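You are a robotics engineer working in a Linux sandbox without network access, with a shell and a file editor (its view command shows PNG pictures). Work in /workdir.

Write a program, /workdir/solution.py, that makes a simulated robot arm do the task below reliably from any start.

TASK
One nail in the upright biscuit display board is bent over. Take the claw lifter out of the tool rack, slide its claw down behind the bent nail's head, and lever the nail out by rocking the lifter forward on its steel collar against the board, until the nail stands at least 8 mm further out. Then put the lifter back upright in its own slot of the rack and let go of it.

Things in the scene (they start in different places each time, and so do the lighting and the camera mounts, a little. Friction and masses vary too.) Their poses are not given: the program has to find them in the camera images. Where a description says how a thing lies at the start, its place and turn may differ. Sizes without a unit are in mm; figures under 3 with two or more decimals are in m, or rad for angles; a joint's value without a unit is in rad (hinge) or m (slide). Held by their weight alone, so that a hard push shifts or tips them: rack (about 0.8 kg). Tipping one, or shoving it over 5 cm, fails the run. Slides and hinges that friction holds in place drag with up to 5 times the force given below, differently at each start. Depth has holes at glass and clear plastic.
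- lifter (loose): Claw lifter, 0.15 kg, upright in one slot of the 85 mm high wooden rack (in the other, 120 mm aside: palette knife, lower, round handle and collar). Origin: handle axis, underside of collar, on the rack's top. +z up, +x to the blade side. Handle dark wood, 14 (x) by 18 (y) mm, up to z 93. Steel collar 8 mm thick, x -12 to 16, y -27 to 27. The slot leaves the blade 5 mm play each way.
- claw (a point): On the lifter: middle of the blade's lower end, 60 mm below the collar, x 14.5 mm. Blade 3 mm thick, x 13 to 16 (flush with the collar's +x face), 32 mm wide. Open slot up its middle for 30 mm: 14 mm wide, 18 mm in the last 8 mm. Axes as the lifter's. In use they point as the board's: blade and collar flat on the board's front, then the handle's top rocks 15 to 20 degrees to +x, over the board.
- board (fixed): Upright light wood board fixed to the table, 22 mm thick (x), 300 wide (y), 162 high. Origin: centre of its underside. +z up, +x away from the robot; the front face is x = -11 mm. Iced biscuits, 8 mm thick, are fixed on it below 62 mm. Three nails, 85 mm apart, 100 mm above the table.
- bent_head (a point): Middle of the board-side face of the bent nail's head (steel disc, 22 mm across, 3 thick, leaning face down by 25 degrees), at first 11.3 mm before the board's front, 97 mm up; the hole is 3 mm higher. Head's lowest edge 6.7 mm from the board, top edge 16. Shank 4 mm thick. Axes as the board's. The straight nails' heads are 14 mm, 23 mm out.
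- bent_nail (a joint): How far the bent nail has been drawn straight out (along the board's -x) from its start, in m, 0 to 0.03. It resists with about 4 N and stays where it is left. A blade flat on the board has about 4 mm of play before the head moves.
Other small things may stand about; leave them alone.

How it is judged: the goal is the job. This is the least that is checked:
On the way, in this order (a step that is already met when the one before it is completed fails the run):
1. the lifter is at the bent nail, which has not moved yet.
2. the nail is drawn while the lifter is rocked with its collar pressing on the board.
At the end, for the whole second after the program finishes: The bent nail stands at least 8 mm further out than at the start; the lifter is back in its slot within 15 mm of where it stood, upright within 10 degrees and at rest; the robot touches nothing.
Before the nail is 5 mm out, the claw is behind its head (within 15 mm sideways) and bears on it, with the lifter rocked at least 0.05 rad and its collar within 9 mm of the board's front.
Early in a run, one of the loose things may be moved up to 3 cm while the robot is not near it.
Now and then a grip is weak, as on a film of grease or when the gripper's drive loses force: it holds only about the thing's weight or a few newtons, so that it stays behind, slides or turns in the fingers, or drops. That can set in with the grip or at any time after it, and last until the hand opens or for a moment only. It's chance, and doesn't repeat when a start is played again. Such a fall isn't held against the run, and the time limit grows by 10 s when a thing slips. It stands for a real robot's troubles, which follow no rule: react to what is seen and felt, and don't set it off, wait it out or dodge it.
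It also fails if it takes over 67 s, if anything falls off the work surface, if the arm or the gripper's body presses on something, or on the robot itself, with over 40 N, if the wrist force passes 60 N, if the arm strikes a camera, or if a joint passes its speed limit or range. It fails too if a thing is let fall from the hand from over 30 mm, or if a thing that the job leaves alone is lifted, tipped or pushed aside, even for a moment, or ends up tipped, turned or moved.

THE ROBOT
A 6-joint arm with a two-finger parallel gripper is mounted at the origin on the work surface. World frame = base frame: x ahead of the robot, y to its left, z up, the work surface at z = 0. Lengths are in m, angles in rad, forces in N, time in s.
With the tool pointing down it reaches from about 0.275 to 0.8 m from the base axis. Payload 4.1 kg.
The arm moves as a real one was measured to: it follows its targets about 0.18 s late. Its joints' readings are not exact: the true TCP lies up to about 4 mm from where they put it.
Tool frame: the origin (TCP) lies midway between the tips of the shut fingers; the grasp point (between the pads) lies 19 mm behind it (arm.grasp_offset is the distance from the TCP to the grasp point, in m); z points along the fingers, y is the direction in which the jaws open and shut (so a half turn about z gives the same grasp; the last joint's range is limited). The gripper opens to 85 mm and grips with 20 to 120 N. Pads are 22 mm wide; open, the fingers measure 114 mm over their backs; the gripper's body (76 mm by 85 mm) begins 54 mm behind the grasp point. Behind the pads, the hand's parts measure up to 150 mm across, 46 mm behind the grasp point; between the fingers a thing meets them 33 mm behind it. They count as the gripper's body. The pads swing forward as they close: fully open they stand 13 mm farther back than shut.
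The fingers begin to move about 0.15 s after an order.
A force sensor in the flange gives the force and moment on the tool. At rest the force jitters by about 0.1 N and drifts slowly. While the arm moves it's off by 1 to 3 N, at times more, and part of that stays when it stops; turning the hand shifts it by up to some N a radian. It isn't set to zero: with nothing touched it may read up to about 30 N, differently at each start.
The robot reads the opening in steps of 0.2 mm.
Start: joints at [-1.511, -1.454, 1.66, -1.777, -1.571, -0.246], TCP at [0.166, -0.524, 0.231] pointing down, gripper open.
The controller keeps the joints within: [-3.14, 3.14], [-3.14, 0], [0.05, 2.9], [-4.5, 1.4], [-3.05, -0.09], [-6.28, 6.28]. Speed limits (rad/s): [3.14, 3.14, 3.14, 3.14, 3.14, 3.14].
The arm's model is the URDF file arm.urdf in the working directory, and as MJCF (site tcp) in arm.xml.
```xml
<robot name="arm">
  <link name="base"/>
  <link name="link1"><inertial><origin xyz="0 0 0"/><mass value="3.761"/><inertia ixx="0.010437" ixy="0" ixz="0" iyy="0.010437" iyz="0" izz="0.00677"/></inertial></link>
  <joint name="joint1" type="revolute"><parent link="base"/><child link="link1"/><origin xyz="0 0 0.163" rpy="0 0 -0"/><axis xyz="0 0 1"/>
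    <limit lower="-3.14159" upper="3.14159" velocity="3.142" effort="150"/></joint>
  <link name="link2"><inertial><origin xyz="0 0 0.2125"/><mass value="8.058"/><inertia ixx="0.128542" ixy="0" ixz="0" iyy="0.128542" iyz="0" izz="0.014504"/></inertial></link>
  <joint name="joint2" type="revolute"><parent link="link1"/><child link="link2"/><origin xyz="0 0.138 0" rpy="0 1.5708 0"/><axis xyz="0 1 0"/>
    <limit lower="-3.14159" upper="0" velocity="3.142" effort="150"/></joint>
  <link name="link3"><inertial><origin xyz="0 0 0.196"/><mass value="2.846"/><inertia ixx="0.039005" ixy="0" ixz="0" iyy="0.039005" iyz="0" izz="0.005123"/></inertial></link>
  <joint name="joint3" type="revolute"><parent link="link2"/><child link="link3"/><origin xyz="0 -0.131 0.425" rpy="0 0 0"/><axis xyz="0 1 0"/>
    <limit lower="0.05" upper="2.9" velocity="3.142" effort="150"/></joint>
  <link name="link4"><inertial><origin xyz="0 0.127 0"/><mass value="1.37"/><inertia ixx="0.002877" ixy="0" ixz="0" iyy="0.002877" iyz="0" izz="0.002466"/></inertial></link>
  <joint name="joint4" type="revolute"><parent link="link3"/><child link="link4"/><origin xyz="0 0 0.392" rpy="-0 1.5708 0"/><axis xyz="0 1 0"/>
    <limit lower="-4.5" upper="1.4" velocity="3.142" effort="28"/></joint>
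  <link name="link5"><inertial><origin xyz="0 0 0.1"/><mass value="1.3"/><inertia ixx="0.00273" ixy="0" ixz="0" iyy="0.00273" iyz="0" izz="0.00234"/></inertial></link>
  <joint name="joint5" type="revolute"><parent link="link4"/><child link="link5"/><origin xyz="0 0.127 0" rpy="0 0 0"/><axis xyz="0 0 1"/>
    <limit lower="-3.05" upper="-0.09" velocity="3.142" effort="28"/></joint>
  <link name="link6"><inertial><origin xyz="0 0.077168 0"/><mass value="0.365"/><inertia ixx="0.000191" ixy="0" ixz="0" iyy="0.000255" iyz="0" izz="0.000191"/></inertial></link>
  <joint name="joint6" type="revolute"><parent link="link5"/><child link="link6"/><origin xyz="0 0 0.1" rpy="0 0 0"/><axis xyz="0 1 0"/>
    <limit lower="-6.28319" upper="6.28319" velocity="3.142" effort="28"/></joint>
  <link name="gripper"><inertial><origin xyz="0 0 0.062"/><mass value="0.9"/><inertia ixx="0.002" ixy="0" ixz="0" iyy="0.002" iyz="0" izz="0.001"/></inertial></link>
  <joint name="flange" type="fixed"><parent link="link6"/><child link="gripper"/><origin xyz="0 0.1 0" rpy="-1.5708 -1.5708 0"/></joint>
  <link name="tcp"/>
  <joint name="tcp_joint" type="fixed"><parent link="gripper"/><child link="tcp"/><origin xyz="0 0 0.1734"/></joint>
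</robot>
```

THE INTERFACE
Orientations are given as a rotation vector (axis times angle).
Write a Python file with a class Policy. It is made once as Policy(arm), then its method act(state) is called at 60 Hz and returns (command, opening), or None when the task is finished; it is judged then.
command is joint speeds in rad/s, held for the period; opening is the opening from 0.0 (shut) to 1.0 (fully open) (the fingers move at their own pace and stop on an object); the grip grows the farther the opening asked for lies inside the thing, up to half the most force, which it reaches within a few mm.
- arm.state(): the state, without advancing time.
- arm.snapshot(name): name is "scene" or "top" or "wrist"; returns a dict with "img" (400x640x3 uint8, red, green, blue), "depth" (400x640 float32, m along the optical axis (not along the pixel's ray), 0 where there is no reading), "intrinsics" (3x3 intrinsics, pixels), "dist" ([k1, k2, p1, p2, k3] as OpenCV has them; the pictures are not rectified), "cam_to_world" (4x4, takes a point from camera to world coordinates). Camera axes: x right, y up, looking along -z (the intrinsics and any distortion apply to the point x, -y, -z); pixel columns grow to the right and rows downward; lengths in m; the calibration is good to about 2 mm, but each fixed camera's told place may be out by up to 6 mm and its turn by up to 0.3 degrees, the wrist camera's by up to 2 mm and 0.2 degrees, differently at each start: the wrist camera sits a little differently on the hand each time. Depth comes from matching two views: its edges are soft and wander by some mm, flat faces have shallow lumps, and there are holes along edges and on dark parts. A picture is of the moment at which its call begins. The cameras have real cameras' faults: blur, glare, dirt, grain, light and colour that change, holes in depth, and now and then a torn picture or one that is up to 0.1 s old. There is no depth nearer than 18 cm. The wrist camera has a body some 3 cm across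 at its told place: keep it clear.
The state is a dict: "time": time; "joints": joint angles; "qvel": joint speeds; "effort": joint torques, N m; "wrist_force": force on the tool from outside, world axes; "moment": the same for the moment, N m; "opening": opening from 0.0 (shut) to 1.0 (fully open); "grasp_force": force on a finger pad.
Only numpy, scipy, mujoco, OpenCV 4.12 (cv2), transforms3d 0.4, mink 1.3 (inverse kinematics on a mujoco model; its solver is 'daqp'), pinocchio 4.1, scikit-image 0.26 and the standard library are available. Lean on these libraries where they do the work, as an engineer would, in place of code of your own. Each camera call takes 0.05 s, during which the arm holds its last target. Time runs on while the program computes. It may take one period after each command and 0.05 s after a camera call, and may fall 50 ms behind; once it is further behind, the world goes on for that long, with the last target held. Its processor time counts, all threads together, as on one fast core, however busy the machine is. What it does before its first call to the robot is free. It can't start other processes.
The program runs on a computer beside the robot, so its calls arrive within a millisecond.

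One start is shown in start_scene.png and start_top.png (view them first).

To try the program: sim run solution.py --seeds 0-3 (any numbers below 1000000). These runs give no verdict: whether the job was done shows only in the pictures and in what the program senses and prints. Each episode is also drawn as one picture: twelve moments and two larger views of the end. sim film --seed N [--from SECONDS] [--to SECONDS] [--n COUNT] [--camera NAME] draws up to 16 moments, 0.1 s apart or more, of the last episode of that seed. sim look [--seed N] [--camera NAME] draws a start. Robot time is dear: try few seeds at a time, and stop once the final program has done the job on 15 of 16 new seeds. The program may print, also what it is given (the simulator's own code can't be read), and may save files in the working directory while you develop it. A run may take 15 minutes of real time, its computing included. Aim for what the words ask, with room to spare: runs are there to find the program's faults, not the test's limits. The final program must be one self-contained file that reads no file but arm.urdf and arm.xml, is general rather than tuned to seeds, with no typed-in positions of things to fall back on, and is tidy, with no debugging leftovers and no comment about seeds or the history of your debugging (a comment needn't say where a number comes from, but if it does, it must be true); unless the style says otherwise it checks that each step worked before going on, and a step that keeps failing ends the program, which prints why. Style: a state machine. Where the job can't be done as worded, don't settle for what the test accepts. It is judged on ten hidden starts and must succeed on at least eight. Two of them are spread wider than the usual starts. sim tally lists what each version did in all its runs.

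```bash
cd /workdir; ls -la; cat arm.xml; sim --help; nproc
```

View /workdir/start_scene.png

View /workdir/start_top.png

```text
total 916
drwxr-xr-x  3 agent agent   4096 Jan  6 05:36 .
drwxr-xr-x 23 root  root    4096 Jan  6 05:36 ..
-rw-r--r--  1 agent agent   2853 Jan  1  1970 arm.urdf
-rw-r--r--  1 agent agent   1908 Jan  1  1970 arm.xml
drwxr-xr-x  2 agent agent   4096 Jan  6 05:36 pics
-rw-r--r--  1 agent agent 635144 Jan  1  1970 start_scene.png
-rw-r--r--  1 agent agent 278140 Jan  1  1970 start_top.png
<mujoco model="arm">
  <compiler angle="radian" eulerseq="XYZ"/>
  <worldbody>
    <body name="link1" pos="0 0 0.163" euler="0 0 -0">
      <joint name="joint1" axis="0 0 1" range="-3.14159 3.14159" armature="2.92"/>
      <inertial pos="0 0 0" mass="3.761" fullinertia="0.010437 0.010437 0.00677 0 0 0"/>
      <body name="link2" pos="0 0.138 0" euler="0 1.5708 0">
        <joint name="joint2" axis="0 1 0" range="-3.14159 0" armature="2.92"/>
        <inertial pos="0 0 0.2125" mass="8.058" fullinertia="0.128542 0.128542 0.014504 0 0 0"/>
        <body name="link3" pos="0 -0.131 0.425" euler="0 0 0">
          <joint name="joint3" axis="0 1 0" range="0.05 2.9" armature="2.59"/>
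          <inertial pos="0 0 0.196" mass="2.846" fullinertia="0.039005 0.039005 0.005123 0 0 0"/>
          <body name="link4" pos="0 0 0.392" euler="-0 1.5708 0">
            <joint name="joint4" axis="0 1 0" range="-4.5 1.4" armature="0.302"/>
            <inertial pos="0 0.127 0" mass="1.37" fullinertia="0.002877 0.002877 0.002466 0 0 0"/>
            <body name="link5" pos="0 0.127 0" euler="0 0 0">
              <joint name="joint5" axis="0 0 1" range="-3.05 -0.09" armature="0.297"/>
              <inertial pos="0 0 0.1" mass="1.3" fullinertia="0.00273 0.00273 0.00234 0 0 0"/>
              <body name="link6" pos="0 0 0.1" euler="0 0 0">
                <joint name="joint6" axis="0 1 0" range="-6.28319 6.28319" armature="0.292"/>
                <inertial pos="0 0.077168 0" mass="0.365" fullinertia="0.000191 0.000255 0.000191 0 0 0"/>
                <body name="gripper" pos="0 0.1 0" euler="-1.5708 -1.5708 0">
                  <inertial pos="0 0 0.062" mass="0.9" diaginertia="0.002 0.002 0.001"/>
                  <site name="tcp" pos="0 0 0.1734"/>
                </body>
              </body>
            </body>
          </body>
        </body>
      </body>
    </body>
  </worldbody>
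</mujoco>usage: sim [-h] {run,look,film,tally} ...

positional arguments:
  {run,look,film,tally}

options:
  -h, --help            show this help message and exit
4
```

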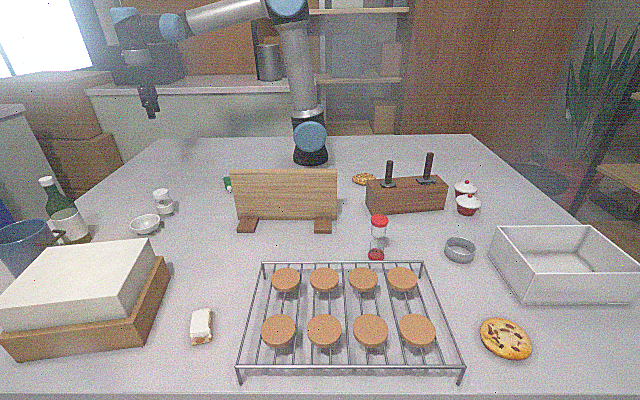

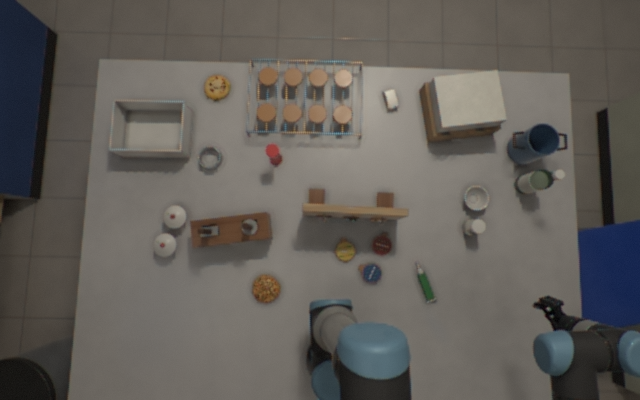

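```bash
cd /workdir; for c in run look film tally; do sim $c --help; done; ls pics; python3 -c "import matplotlib; print('mpl')"; python3 --version
```

```bash
cd /workdir; for s in 1 2 3 4 5 6; do sim look --seed $s --camera top; done; sim look --seed 1 --camera wrist; ls pics
```

```text
usage: sim run [-h] [--seeds SEEDS] [--film] program

positional arguments:
  program

options:
  -h, --help     show this help message and exit
  --seeds SEEDS
  --film
usage: sim look [-h] [--seed SEED] [--camera CAMERA]

options:
  -h, --help       show this help message and exit
  --seed SEED
  --camera CAMERA
usage: sim film [-h] [--seed SEED] [--from START] [--to STOP] [--n N]
                [--camera CAMERA]

options:
  -h, --help       show this help message and exit
  --seed SEED
  --from START
  --to STOP
  --n N
  --camera CAMERA
usage: sim tally [-h] [program]

positional arguments:
  program

options:
  -h, --help  show this help message and exit
Python 3.13.15
Traceback (most recent call last):
  File "<string>", line 1, in <module>
    import matplotlib; print('mpl')
    ^^^^^^^^^^^^^^^^^
ModuleNotFoundError: No module named 'matplotlib'
```

```text
picture: /workdir/pics/look_1.png
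picture: /workdir/pics/look_2.png
picture: /workdir/pics/look_3.png
picture: /workdir/pics/look_4.png
picture: /workdir/pics/look_5.png
picture: /workdir/pics/look_6.png
picture: /workdir/pics/look_7.png
look_1.png
look_2.png
look_3.png
look_4.png
look_5.png
look_6.png
look_7.png
```

```bash
cd /workdir; python3 -c "
import cv2,numpy as np
im=[cv2.imread(f'pics/look_{i}.png') for i in range(1,8)]
print([i.shape for i in im])
cv2.imwrite('m.png',np.vstack([np.hstack(im[i:i+2]) for i in (0,2,4)]))"
```

View /workdir/m.png

View /workdir/pics/look_7.png

```text
[(400, 640, 3), (400, 640, 3), (400, 640, 3), (400, 640, 3), (400, 640, 3), (400, 640, 3), (400, 640, 3)]
```

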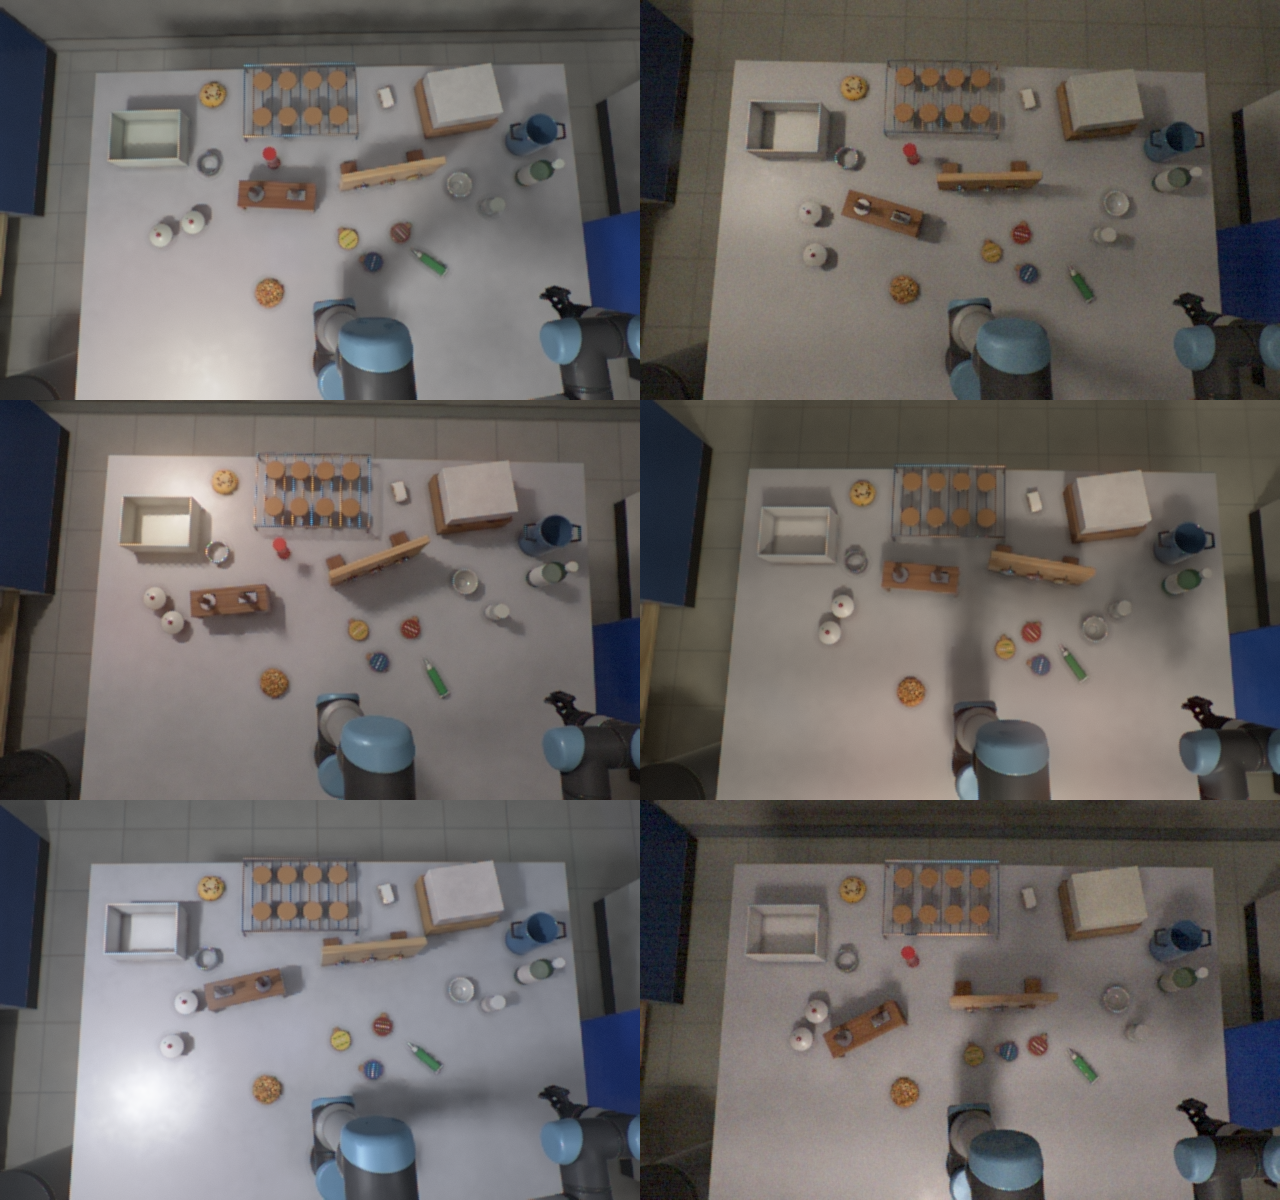

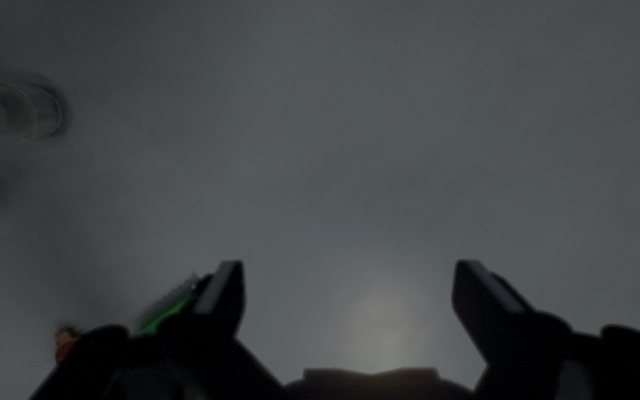

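```bash
cd /workdir; mkdir -p d; cat > cap.py <<'E'
import numpy as np, pickle, os
class Policy:
    def __init__(s, arm): s.arm=arm
    def act(s, st):
        d={n:s.arm.snapshot(n) for n in ('top','scene','wrist')}
        d['st']=st
        print(st, s.arm.grasp_offset, [a for a in dir(s.arm) if a[0]!='_'])
        k=0
        while os.path.exists(f'd/start{k}.pkl'): k+=1
        print('saved',k, d['top']['cam_to_world'][:3,3])
        pickle.dump(d,open(f'd/start{k}.pkl','wb'))
        return None
E
sim run cap.py --seeds 0-5; ls d; python3 -c "
import pickle,numpy as np
np.set_printoptions(precision=4,suppress=True)
d=pickle.load(open('d/start0.pkl','rb'))
for n in ('top','scene','wrist'):
  print(n,d[n]['intrinsics'],d[n]['dist'],d[n]['cam_to_world'],sep='\n')
"
```

```text
seed 0: ran (1.45 s)
  peaks (forces smoothed over 0.04 s; joint_speed as a share of its limit): {'wrist_N': 0.02, 'joint_speed': 0.0}
  printed:
    {'time': 0.0, 'joints': array([-1.5111  , -1.4535  ,  1.660008, -1.777296, -1.5708  , -0.246108]), 'qvel': array([ 5.94438469e-04, -9.16686657e-05, -9.32549474e-04, -5.17869721e-05,
           -5.70886667e-04,  9.20227368e-05]), 'effort': array([ 4.55607897e-03, -2.82177394e+01, -2.26587271e+01, -2.51281749e+00,
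           -3.45783115e-03,  2.17230555e-03]), 'wrist_force': array([  5.95571245,  11.0915338 , -18.55565074]), 'moment': array([ 0.37277835, -0.02578964,  0.10470924]), 'grasp_force': 0.0, 'opening': 1.0012295081967213} 0.0187 ['Unreachable', 'grasp_offset', 'snapshot', 'state']
    saved 3 [0.33641569 0.03380151 1.21797986]
seed 1: ran (1.45 s)
  peaks (forces smoothed over 0.04 s; joint_speed as a share of its limit): {'wrist_N': 0.02, 'joint_speed': 0.0}
  printed:
    {'time': 0.0, 'joints': array([-1.5111  , -1.4535  ,  1.659996, -1.777296, -1.5708  , -0.246096]), 'qvel': array([ 3.79097400e-05,  3.00645274e-04, -8.13851491e-04,  2.49663407e-04,
            9.77759067e-04,  7.94234188e-04]), 'effort': array([ 5.73574106e-03, -2.82248728e+01, -2.26560347e+01, -2.51200962e+00,
            2.55346432e-03,  5.06215504e-03]), 'wrist_force': array([  1.55353997, -10.82723934,  -4.79166129]), 'moment': array([ 0.02789068, -0.00490882,  0.02715418]), 'grasp_force': 0.0, 'opening': 1.0012295081967213} 0.0187 ['Unreachable', 'grasp_offset', 'snapshot', 'state']
    saved 0 [0.31802079 0.04405538 1.2396916 ]
seed 2: ran (1.45 s)
  peaks (forces smoothed over 0.04 s; joint_speed as a share of its limit): {'wrist_N': 0.02, 'joint_speed': 0.0}
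  printed:
    {'time': 0.0, 'joints': array([-1.5111  , -1.4535  ,  1.659996, -1.777296, -1.5708  , -0.246096]), 'qvel': array([-6.24499506e-05, -2.01822754e-04,  3.85160531e-04,  5.73526636e-04,
            5.87803128e-04, -4.99740742e-04]), 'effort': array([ 4.57562130e-03, -2.82296679e+01, -2.26589397e+01, -2.51292593e+00,
           -2.96422315e-03, -3.92220324e-03]), 'wrist_force': array([ -0.44847014,  -3.91754799, -15.9913829 ]), 'moment': array([ 0.07959695, -0.24312734,  0.05798039]), 'grasp_force': 0.0, 'opening': 1.0012295081967213} 0.0187 ['Unreachable', 'grasp_offset', 'snapshot', 'state']
    saved 2 [0.32928756 0.06052989 1.24657067]
seed 3: ran (1.45 s)
  peaks (forces smoothed over 0.04 s; joint_speed as a share of its limit): {'wrist_N': 0.02, 'joint_speed': 0.0}
  printed:
    {'time': 0.0, 'joints': array([-1.5111  , -1.4535  ,  1.659996, -1.777296, -1.5708  , -0.246096]), 'qvel': array([-1.94986015e-04,  5.60881598e-04, -3.85418771e-05,  7.33727637e-04,
           -5.88271383e-05, -3.10748660e-04]), 'effort': array([ 2.26056784e-05, -2.82377243e+01, -2.26601652e+01, -2.50682290e+00,
           -3.97192421e-04, -7.83771456e-04]), 'wrist_force': array([5.31229333, 0.15663601, 0.84376713]), 'moment': array([-0.00842474, -0.06813215,  0.04617671]), 'grasp_force': 0.0, 'opening': 1.0012295081967213} 0.0187 ['Unreachable', 'grasp_offset', 'snapshot', 'state']
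    saved 1 [0.34336878 0.04453111 1.24525899]
seed 4: ran (1.45 s)
  peaks (forces smoothed over 0.04 s; joint_speed as a share of its limit): {'wrist_N': 0.02, 'joint_speed': 0.0}
  printed:
    {'time': 0.0, 'joints': array([-1.5111  , -1.4535  ,  1.659996, -1.777296, -1.5708  , -0.246096]), 'qvel': array([ 1.04040923e-04,  3.49350388e-04, -3.55526074e-04, -7.60731827e-05,
           -2.71290131e-04,  2.83459307e-04]), 'effort': array([ 3.62692248e-03, -2.82338887e+01, -2.26601896e+01, -2.51076868e+00,
           -7.82919442e-03, -2.98049436e-03]), 'wrist_force': array([-13.42296285,  -1.28458972,  -3.96717188]), 'moment': array([-0.06688929,  0.36994031,  0.11378257]), 'grasp_force': 0.0, 'opening': 1.0012295081967213} 0.0187 ['Unreachable', 'grasp_offset', 'snapshot', 'state']
    saved 5 [0.32056892 0.03172805 1.24076171]
seed 5: ran (1.45 s)
  peaks (forces smoothed over 0.04 s; joint_speed as a share of its limit): {'wrist_N': 0.02, 'joint_speed': 0.0}
  printed:
    {'time': 0.0, 'joints': array([-1.5111  , -1.4535  ,  1.659996, -1.777308, -1.5708  , -0.246108]), 'qvel': array([ 4.10682432e-04,  1.00813087e-03, -5.18970661e-04, -4.35141686e-04,
            3.48194017e-04,  7.93691108e-05]), 'effort': array([ 4.16500702e-03, -2.82438589e+01, -2.26656382e+01, -2.50826138e+00,
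           -9.28923579e-03,  2.52895431e-03]), 'wrist_force': array([  2.39028449, -12.99207686,  -2.59379789]), 'moment': array([-0.88529632, -0.0834801 , -0.40259295]), 'grasp_force': 0.0, 'opening': 1.0012295081967213} 0.0187 ['Unreachable', 'grasp_offset', 'snapshot', 'state']
    saved 4 [0.3297904  0.05529982 1.22944855]
6 run
start0.pkl
start1.pkl
start2.pkl
start3.pkl
start4.pkl
start5.pkl
top
[[391.46   0.   321.97]
 [  0.   391.02 201.88]
 [  0.     0.     1.  ]]
[-0.0517  0.0628  0.0005  0.001  -0.0213]
[[-0.0204  0.9908 -0.1335  0.318 ]
 [-0.9998 -0.0205  0.0004  0.0441]
 [-0.0023  0.1335  0.9911  1.2397]
 [ 0.      0.      0.      1.    ]]
scene
[[306.4   0.  319.5]
 [  0.  306.4 199.5]
 [  0.    0.    1. ]]
[0. 0. 0. 0. 0.]
[[-0.0015 -0.5061  0.8625  1.1993]
 [ 1.     -0.0068 -0.0022  0.0493]
 [ 0.007   0.8625  0.5061  0.5042]
 [ 0.      0.      0.      1.    ]]
wrist
[[358.9333   0.     319.5   ]
 [  0.     359.7222 199.5   ]
 [  0.       0.       1.    ]]
[-0.0602  0.06    0.      0.      0.    ]
[[-0.9541  0.2876  0.0834  0.1997]
 [-0.2995 -0.9152 -0.2695 -0.5882]
 [-0.0012 -0.2821  0.9594  0.3737]
 [ 0.      0.      0.      1.    ]]
```

```bash
cd /workdir; cat > lib.py <<'E'
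import numpy as np, cv2, pickle, mujoco
np.set_printoptions(precision=4,suppress=True,linewidth=160)
M=mujoco.MjModel.from_xml_path('arm.xml'); D=mujoco.MjData(M)
def fk(q):
    D.qpos[:]=q; mujoco.mj_kinematics(M,D); T=np.eye(4); T[:3,:3]=D.site_xmat[0].reshape(3,3); T[:3,3]=D.site_xpos[0]; return T
def cloud(s):
    u,v=np.meshgrid(np.arange(640.),np.arange(400.))
    n=cv2.undistortPoints(np.stack([u,v],-1).reshape(-1,1,2),np.array(s['intrinsics']),np.array(s['dist'])).reshape(400,640,2)
    d=s['depth']; P=np.stack([n[...,0]*d,-n[...,1]*d,-d],-1); T=np.array(s['cam_to_world'])
    W=P@T[:3,:3].T+T[:3,3]; W[d==0]=np.nan; return W
def col(z,a,b):
    c=cv2.applyColorMap(np.clip(np.nan_to_num((z-a)/(b-a))*255,0,255).astype('uint8'),cv2.COLORMAP_TURBO); c[np.isnan(z)]=0; return c
E
python3 -c "
from lib import *
rows=[]
for k in (0,3,4):
  d=pickle.load(open(f'd/start{k}.pkl','rb'))
  T=fk(d['st']['joints']); print(T); print(np.linalg.inv(T)@d['wrist']['cam_to_world'])
  a=col(cloud(d['top'])[...,2],-.01,.2)[100:300,140:460]; b=col(cloud(d['scene'])[...,2],-.01,.2)[100:300,180:500]
  rows.append(cv2.resize(np.hstack([a,b]),None,fx=2,fy=2,interpolation=0))
cv2.imwrite('m.png',np.vstack(rows))
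"
```

View /workdir/m.png

```text
[[ 0.3011 -0.9536 -0.      0.1656]
 [-0.9536 -0.3011  0.     -0.5245]
 [-0.      0.     -1.      0.2313]
 [ 0.      0.      0.      1.    ]]
[[-0.0016  0.9594  0.2821  0.071 ]
 [ 1.      0.0012  0.0016 -0.0133]
 [ 0.0012  0.2821 -0.9594 -0.1423]
 [ 0.      0.      0.      1.    ]]
[[ 0.3011 -0.9536 -0.      0.1656]
 [-0.9536 -0.3011  0.     -0.5245]
 [-0.      0.     -1.      0.2313]
 [ 0.      0.      0.      1.    ]]
[[-0.0017  0.9594  0.2821  0.071 ]
 [ 1.      0.0013  0.0016 -0.0133]
 [ 0.0012  0.2821 -0.9594 -0.1424]
 [ 0.      0.      0.      1.    ]]
[[ 0.3011 -0.9536 -0.      0.1656]
 [-0.9536 -0.3011 -0.     -0.5245]
 [ 0.      0.     -1.      0.2313]
 [ 0.      0.      0.      1.    ]]
[[-0.0017  0.9594  0.2821  0.071 ]
 [ 1.      0.0012  0.0016 -0.0133]
 [ 0.0012  0.2821 -0.9594 -0.1423]
 [ 0.      0.      0.      1.    ]]
```

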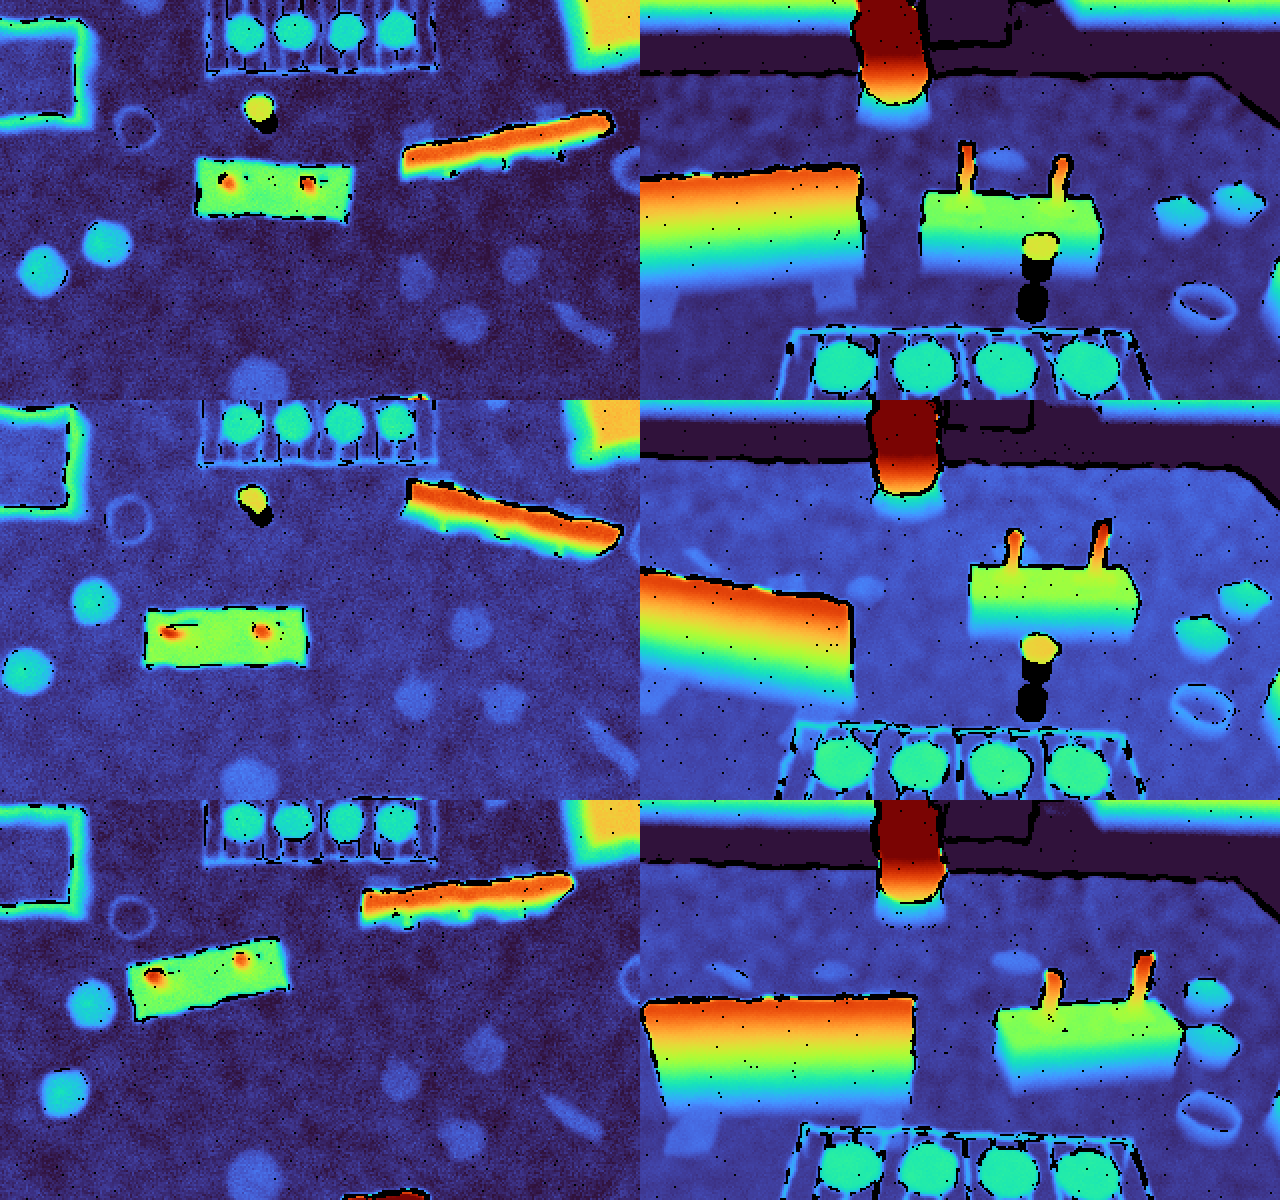

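```bash
cd /workdir; cat > t1.py <<'E'
from lib import *
def level(W):
    P=W[::4,::4].reshape(-1,3); P=P[np.isfinite(P[:,2])]; P=P[(abs(P[:,2])<.03)&(P[:,0]>0.1)&(P[:,0]<.9)&(abs(P[:,1])<.6)]
    A=np.c_[P[:,:2],np.ones(len(P))]; c=np.array([0,0,np.median(P[:,2])])
    for t in (.008,.005,.004):
        m=abs(P[:,2]-A@c)<t; c=np.linalg.lstsq(A[m],P[m,2],rcond=None)[0]
    return c
for k in range(6):
    d=pickle.load(open(f'd/start{k}.pkl','rb')); W=cloud(d['top']); c=level(W); print(k,c, level(cloud(d['scene'])))
    W[...,2]-=W[...,:2]@c[:2]+c[2]
    for lo,hi in ((.148,.18),(.072,.1)):
        m=((W[...,2]>lo)&(W[...,2]<hi)).astype('uint8')
        m2=cv2.morphologyEx(m,cv2.MORPH_CLOSE,np.ones((3,3)))
        m2=cv2.morphologyEx(m2,cv2.MORPH_OPEN,np.ones((3,3)))
        n,l=cv2.connectedComponents(m2)
        for i in range(1,n):
            P=W[(l==i)&(m>0)]
            if len(P)<150: continue
            r=cv2.minAreaRect(P[:,:2].astype('float32')); print('  ',lo,len(P),np.array(r[0]),np.array(r[1]),round(r[2],1),np.median(P[:,2]).round(4))
E
python3 t1.py
```

```text
0 [-0.0015  0.0037 -0.0038] [ 0.0001  0.0011 -0.001 ]
   0.148 660 [ 0.555  -0.1612] [0.0232 0.2939] 9.8 0.1592
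   0.072 375 [ 0.7395 -0.3505] [0.2454 0.1178] 56.1 0.082
   0.072 159 [0.6934 0.6946] [0.165  0.0228] 3.7 0.0777
   0.072 173 [ 0.6906 -0.6441] [0.0992 0.0346] 19.0 0.0868
   0.072 161 [ 0.6572 -0.5711] [0.0932 0.0465] 29.8 0.0871
   0.072 1559 [0.5017 0.1803] [0.2259 0.0785] 86.9 0.0849
1 [ 0.0007 -0.0025  0.0023] [ 0.0018 -0.0016 -0.002 ]
   0.148 608 [ 0.583  -0.1035] [0.0226 0.2932] 21.0 0.1587
   0.072 434 [ 0.7449 -0.3629] [0.2552 0.1278] 57.9 0.082
   0.072 167 [0.6988 0.6851] [0.1535 0.0156] 2.9 0.0778
   0.072 166 [ 0.6943 -0.648 ] [0.0924 0.0404] 28.4 0.0879
   0.072 176 [ 0.6681 -0.5768] [0.0926 0.0491] 20.1 0.0878
   0.072 1559 [0.4587 0.3401] [0.0803 0.2295] 5.9 0.0846
2 [0.0023 0.0007 0.0078] [-0.0011  0.004  -0.0017]
   0.148 619 [ 0.5448 -0.0427] [0.0245 0.2892] 3.1 0.1586
   0.072 388 [ 0.7486 -0.358 ] [0.2349 0.1171] 55.9 0.0817
   0.072 252 [0.7057 0.6707] [0.162  0.0517] 1.5 0.0782
   0.072 168 [ 0.694  -0.6447] [0.0995 0.0364] 25.8 0.0869
   0.072 200 [ 0.6687 -0.5669] [0.0841 0.0456] 19.2 0.0878
   0.072 1671 [0.4445 0.271 ] [0.2348 0.0803] 74.7 0.0843
3 [0.0004 0.0014 0.001 ] [-0.0037  0.0037  0.0091]
   0.148 735 [ 0.5984 -0.1773] [0.2896 0.0264] 76.2 0.1594
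   0.072 225 [0.7086 0.6711] [0.0555 0.1615] 88.6 0.0783
   0.072 206 [ 0.6942 -0.6426] [0.0977 0.0478] 21.4 0.0885
   0.072 202 [ 0.6645 -0.5718] [0.0962 0.0522] 25.7 0.0863
   0.072 1716 [0.4339 0.2358] [0.0798 0.2299] 0.5 0.0851
4 [-0.0001  0.0015 -0.0035] [-0.0025 -0.0032  0.004 ]
   0.148 680 [ 0.6192 -0.1138] [0.0251 0.29  ] 4.3 0.1591
   0.072 417 [ 0.742  -0.3707] [0.2578 0.1283] 59.1 0.0833
   0.072 164 [ 0.6894 -0.6444] [0.0951 0.0436] 22.0 0.0863
   0.072 185 [ 0.6571 -0.5807] [0.0942 0.045 ] 31.8 0.0882
   0.072 1528 [0.5136 0.268 ] [0.0796 0.2261] 10.4 0.0846
5 [ 0.0008  0.0019 -0.0044] [-0.004  -0.0009  0.0085]
   0.148 669 [ 0.5865 -0.1755] [0.2916 0.0242] 80.2 0.1584
   0.072 346 [ 0.7278 -0.3802] [0.2225 0.0982] 67.5 0.082
   0.072 183 [ 0.6594 -0.5731] [0.0973 0.0446] 33.6 0.0867
   0.072 1493 [0.5614 0.1813] [0.2229 0.0784] 86.0 0.0845
```

```bash
cd /workdir; cat > ex.py <<'E'
import numpy as np, cv2, mujoco, pickle
from scipy.spatial.transform import Rotation as Rot
DT=1/60
M=mujoco.MjModel.from_xml_path('arm.xml'); D=mujoco.MjData(M)
def fk(q):
    D.qpos[:]=q; mujoco.mj_kinematics(M,D); T=np.eye(4); T[:3,:3]=D.site_xmat[0].reshape(3,3); T[:3,3]=D.site_xpos[0]; return T
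def ik(T,q):
    q=q.copy(); J=np.zeros((6,6))
    for i in range(60):
        C=fk(q); e=np.r_[T[:3,3]-C[:3,3],Rot.from_matrix(T[:3,:3]@C[:3,:3].T).as_rotvec()]
        if abs(e).max()<1e-6: break
        mujoco.mj_comPos(M,D); mujoco.mj_jacSite(M,D,J[:3],J[3:],0)
        dq=np.linalg.solve(J.T@J+1e-6*np.eye(6),J.T@e); q+=dq*min(1,.3/abs(dq).max())
    return q
def pose(p=(0,0,0),r=(0,0,0)):
    T=np.eye(4); T[:3,3]=p; T[:3,:3]=Rot.from_rotvec(r).as_matrix(); return T
def cloud(s):
    u,v=np.meshgrid(np.arange(640.),np.arange(400.))
    n=cv2.undistortPoints(np.stack([u,v],-1).reshape(-1,1,2),np.array(s['intrinsics']),np.array(s['dist'])).reshape(400,640,2)
    d=s['depth']; P=np.stack([n[...,0]*d,-n[...,1]*d,-d],-1); T=np.array(s['cam_to_world'])
    W=P@T[:3,:3].T+T[:3,3]; W[d==0]=np.nan; return W
def find(W,lo,hi,L,w):
    m=((W[...,2]>lo)&(W[...,2]<hi)).astype('uint8')
    m2=cv2.morphologyEx(cv2.morphologyEx(m,cv2.MORPH_CLOSE,np.ones((3,3))),cv2.MORPH_OPEN,np.ones((3,3)))
    n,l=cv2.connectedComponents(m2); best=None
    for i in range(1,n):
        P=W[(l==i)&(m>0)]
        if len(P)<150: continue
        c,s,a=cv2.minAreaRect(P[:,:2].astype('float32')); a=np.radians(a)+(np.pi/2 if s[0]>s[1] else 0); a=(a+np.pi/2)%np.pi-np.pi/2
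        e=abs(max(s)-L)+abs(min(s)-w)+.1*(1-len(P)*9e-6/(L*w))
        if best is None or e<best[0]: best=(e,pose((*c,0),(0,0,a)))
    return best[1]
G=np.eye(4); G[:3,:3]=[[0,1,0],[1,0,0],[0,0,-1]]
GC=np.eye(4); GC[:3,:3]=[[-1,0,0],[0,1,0],[0,0,-1]]
class Policy:
    def __init__(s,arm): s.arm=arm; s.g=s.run(); s.op=1.; s.log=[]; s.pics={}
    def act(s,st):
        s.st=st
        if not s.log: s.q=st['joints'].copy()
        s.log.append((st,s.q.copy()))
        try: q=next(s.g)
        except StopIteration:
            pickle.dump((s.log,s.pics,s.B,s.R),open(f'd/ex_{int(s.B[0,3]*1000)}.pkl','wb')); return None
        v=(q-s.q)/DT; s.q=q; return v,s.op
    def wait(s,t):
        for i in range(int(t/DT)): yield s.q
    def mj(s,T,t):
        q0=s.q.copy(); q1=ik(T,q0); n=int(t/DT)
        for i in range(1,n+1): u=i/n; yield q0+(q1-q0)*(u**3*(10-15*u+6*u*u))
    def ml(s,T,t):
        A=fk(s.q); r=Rot.from_matrix(T[:3,:3]@A[:3,:3].T).as_rotvec(); n=int(t/DT)
        for i in range(1,n+1):
            u=i/n; u=u**3*(10-15*u+6*u*u); C=pose(r=r*u)@A; C[:3,3]=A[:3,3]+u*(T[:3,3]-A[:3,3]); yield ik(C,s.q)
    def pic(s,n):
        yield from s.wait(.5)
        s.pics[n]=dict(s.arm.snapshot('wrist'),st=s.arm.state(),scene=s.arm.snapshot('scene')); return s.pics[n]
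    def run(s):
        W=cloud(s.arm.snapshot('top')); s.B=B=find(W,.145,.18,.292,.024); s.R=R=find(W,.068,.104,.226,.079); print(B,R)
        yield from s.ml(pose((0,0,.08))@fk(s.q),.6)
        yield from s.mj(B@pose((-.13,0,.23),(0,-.6,0))@G,2); yield from s.pic('A')
        yield from s.ml(B@pose((-.09,0,.21),(0,-.35,0))@G,.8); yield from s.pic('A2')
        yield from s.ml(B@pose((-.04,-.02,.23))@G,.8); yield from s.pic('B')
        yield from s.ml(R@pose((0,0,.27))@G,1.5); p=yield from s.pic('R')
        W=cloud(p); L=(W-R[:3,3])@R[:3,:3]; m=(abs(L[...,0])<.03)&(abs(L[...,1])<.1)&(L[...,2]>.15)&(L[...,2]<.19)
        P=L[m]; a=[P[P[:,1]*k>0] for k in (1,-1)]; h=[np.percentile(x[:,2],90) if len(x) else 0 for x in a]; P=a[int(np.argmax(h))]; P=P[P[:,2]>max(h)-.005]; c=P.mean(0); print(h,c)
        Lf=R@pose((c[0],c[1],.085))
        yield from s.ml(Lf@pose((0,0,.125))@G,.8); p=yield from s.pic('R2')
        s.op=.5
        yield from s.ml(Lf@pose((0,0,.05))@G,.8); yield from s.pic('R3')
        s.op=0; yield from s.wait(.6); yield from s.pic('G')
        yield from s.ml(Lf@pose((0,0,.17))@G,1.); yield from s.pic('H')
        yield from s.ml(B@pose((-.04,0,.28))@G,1.5); yield from s.pic('H2')
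        yield from s.ml(B@pose((-.07,-.04,.22))@G,.8); yield from s.pic('H3')
E
sim run ex.py --seeds 0-1; ls d
```

```text
seed 0: ran (18.55 s)
  peaks (forces smoothed over 0.04 s; joint_speed as a share of its limit): {'wrist_N': 2.52, 'joint_speed': 0.51}
  printed:
    [[ 0.97150739  0.23700925  0.          0.59878373]
     [-0.23700925  0.97150739 -0.         -0.17839864]
     [-0.          0.          1.          0.        ]
     [ 0.          0.          0.          1.        ]] [[ 0.9997024  -0.02439485  0.          0.43542135]
     [ 0.02439485  0.9997024   0.          0.23578767]
     [ 0.          0.          1.          0.        ]
     [ 0.          0.          0.          1.        ]]
    [np.float64(0.18047875077507272), np.float64(0.16344036488088265)] [-0.00899086  0.05795484  0.17939653]
seed 1: ran (18.55 s)
  peaks (forces smoothed over 0.04 s; joint_speed as a share of its limit): {'wrist_N': 2.39, 'joint_speed': 0.72}
  printed:
    [[ 0.98372673 -0.17967115  0.          0.55465251]
     [ 0.17967115  0.98372673  0.         -0.16126484]
     [ 0.          0.          1.          0.        ]
     [ 0.          0.          0.          1.        ]] [[ 0.99855375  0.0537626   0.          0.50170559]
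     [-0.0537626   0.99855375 -0.          0.18052272]
     [-0.          0.          1.          0.        ]
     [ 0.          0.          0.          1.        ]]
    [np.float64(0.16408190851326698), np.float64(0.18063897601460333)] [-0.00064618 -0.0642051   0.17935874]
seed 0 drawn, picture: /workdir/pics/film_8_0.png
seed 1 drawn, picture: /workdir/pics/film_8_1.png
2 run
ex_554.pkl
ex_598.pkl
start0.pkl
start1.pkl
start2.pkl
start3.pkl
start4.pkl
start5.pkl
```

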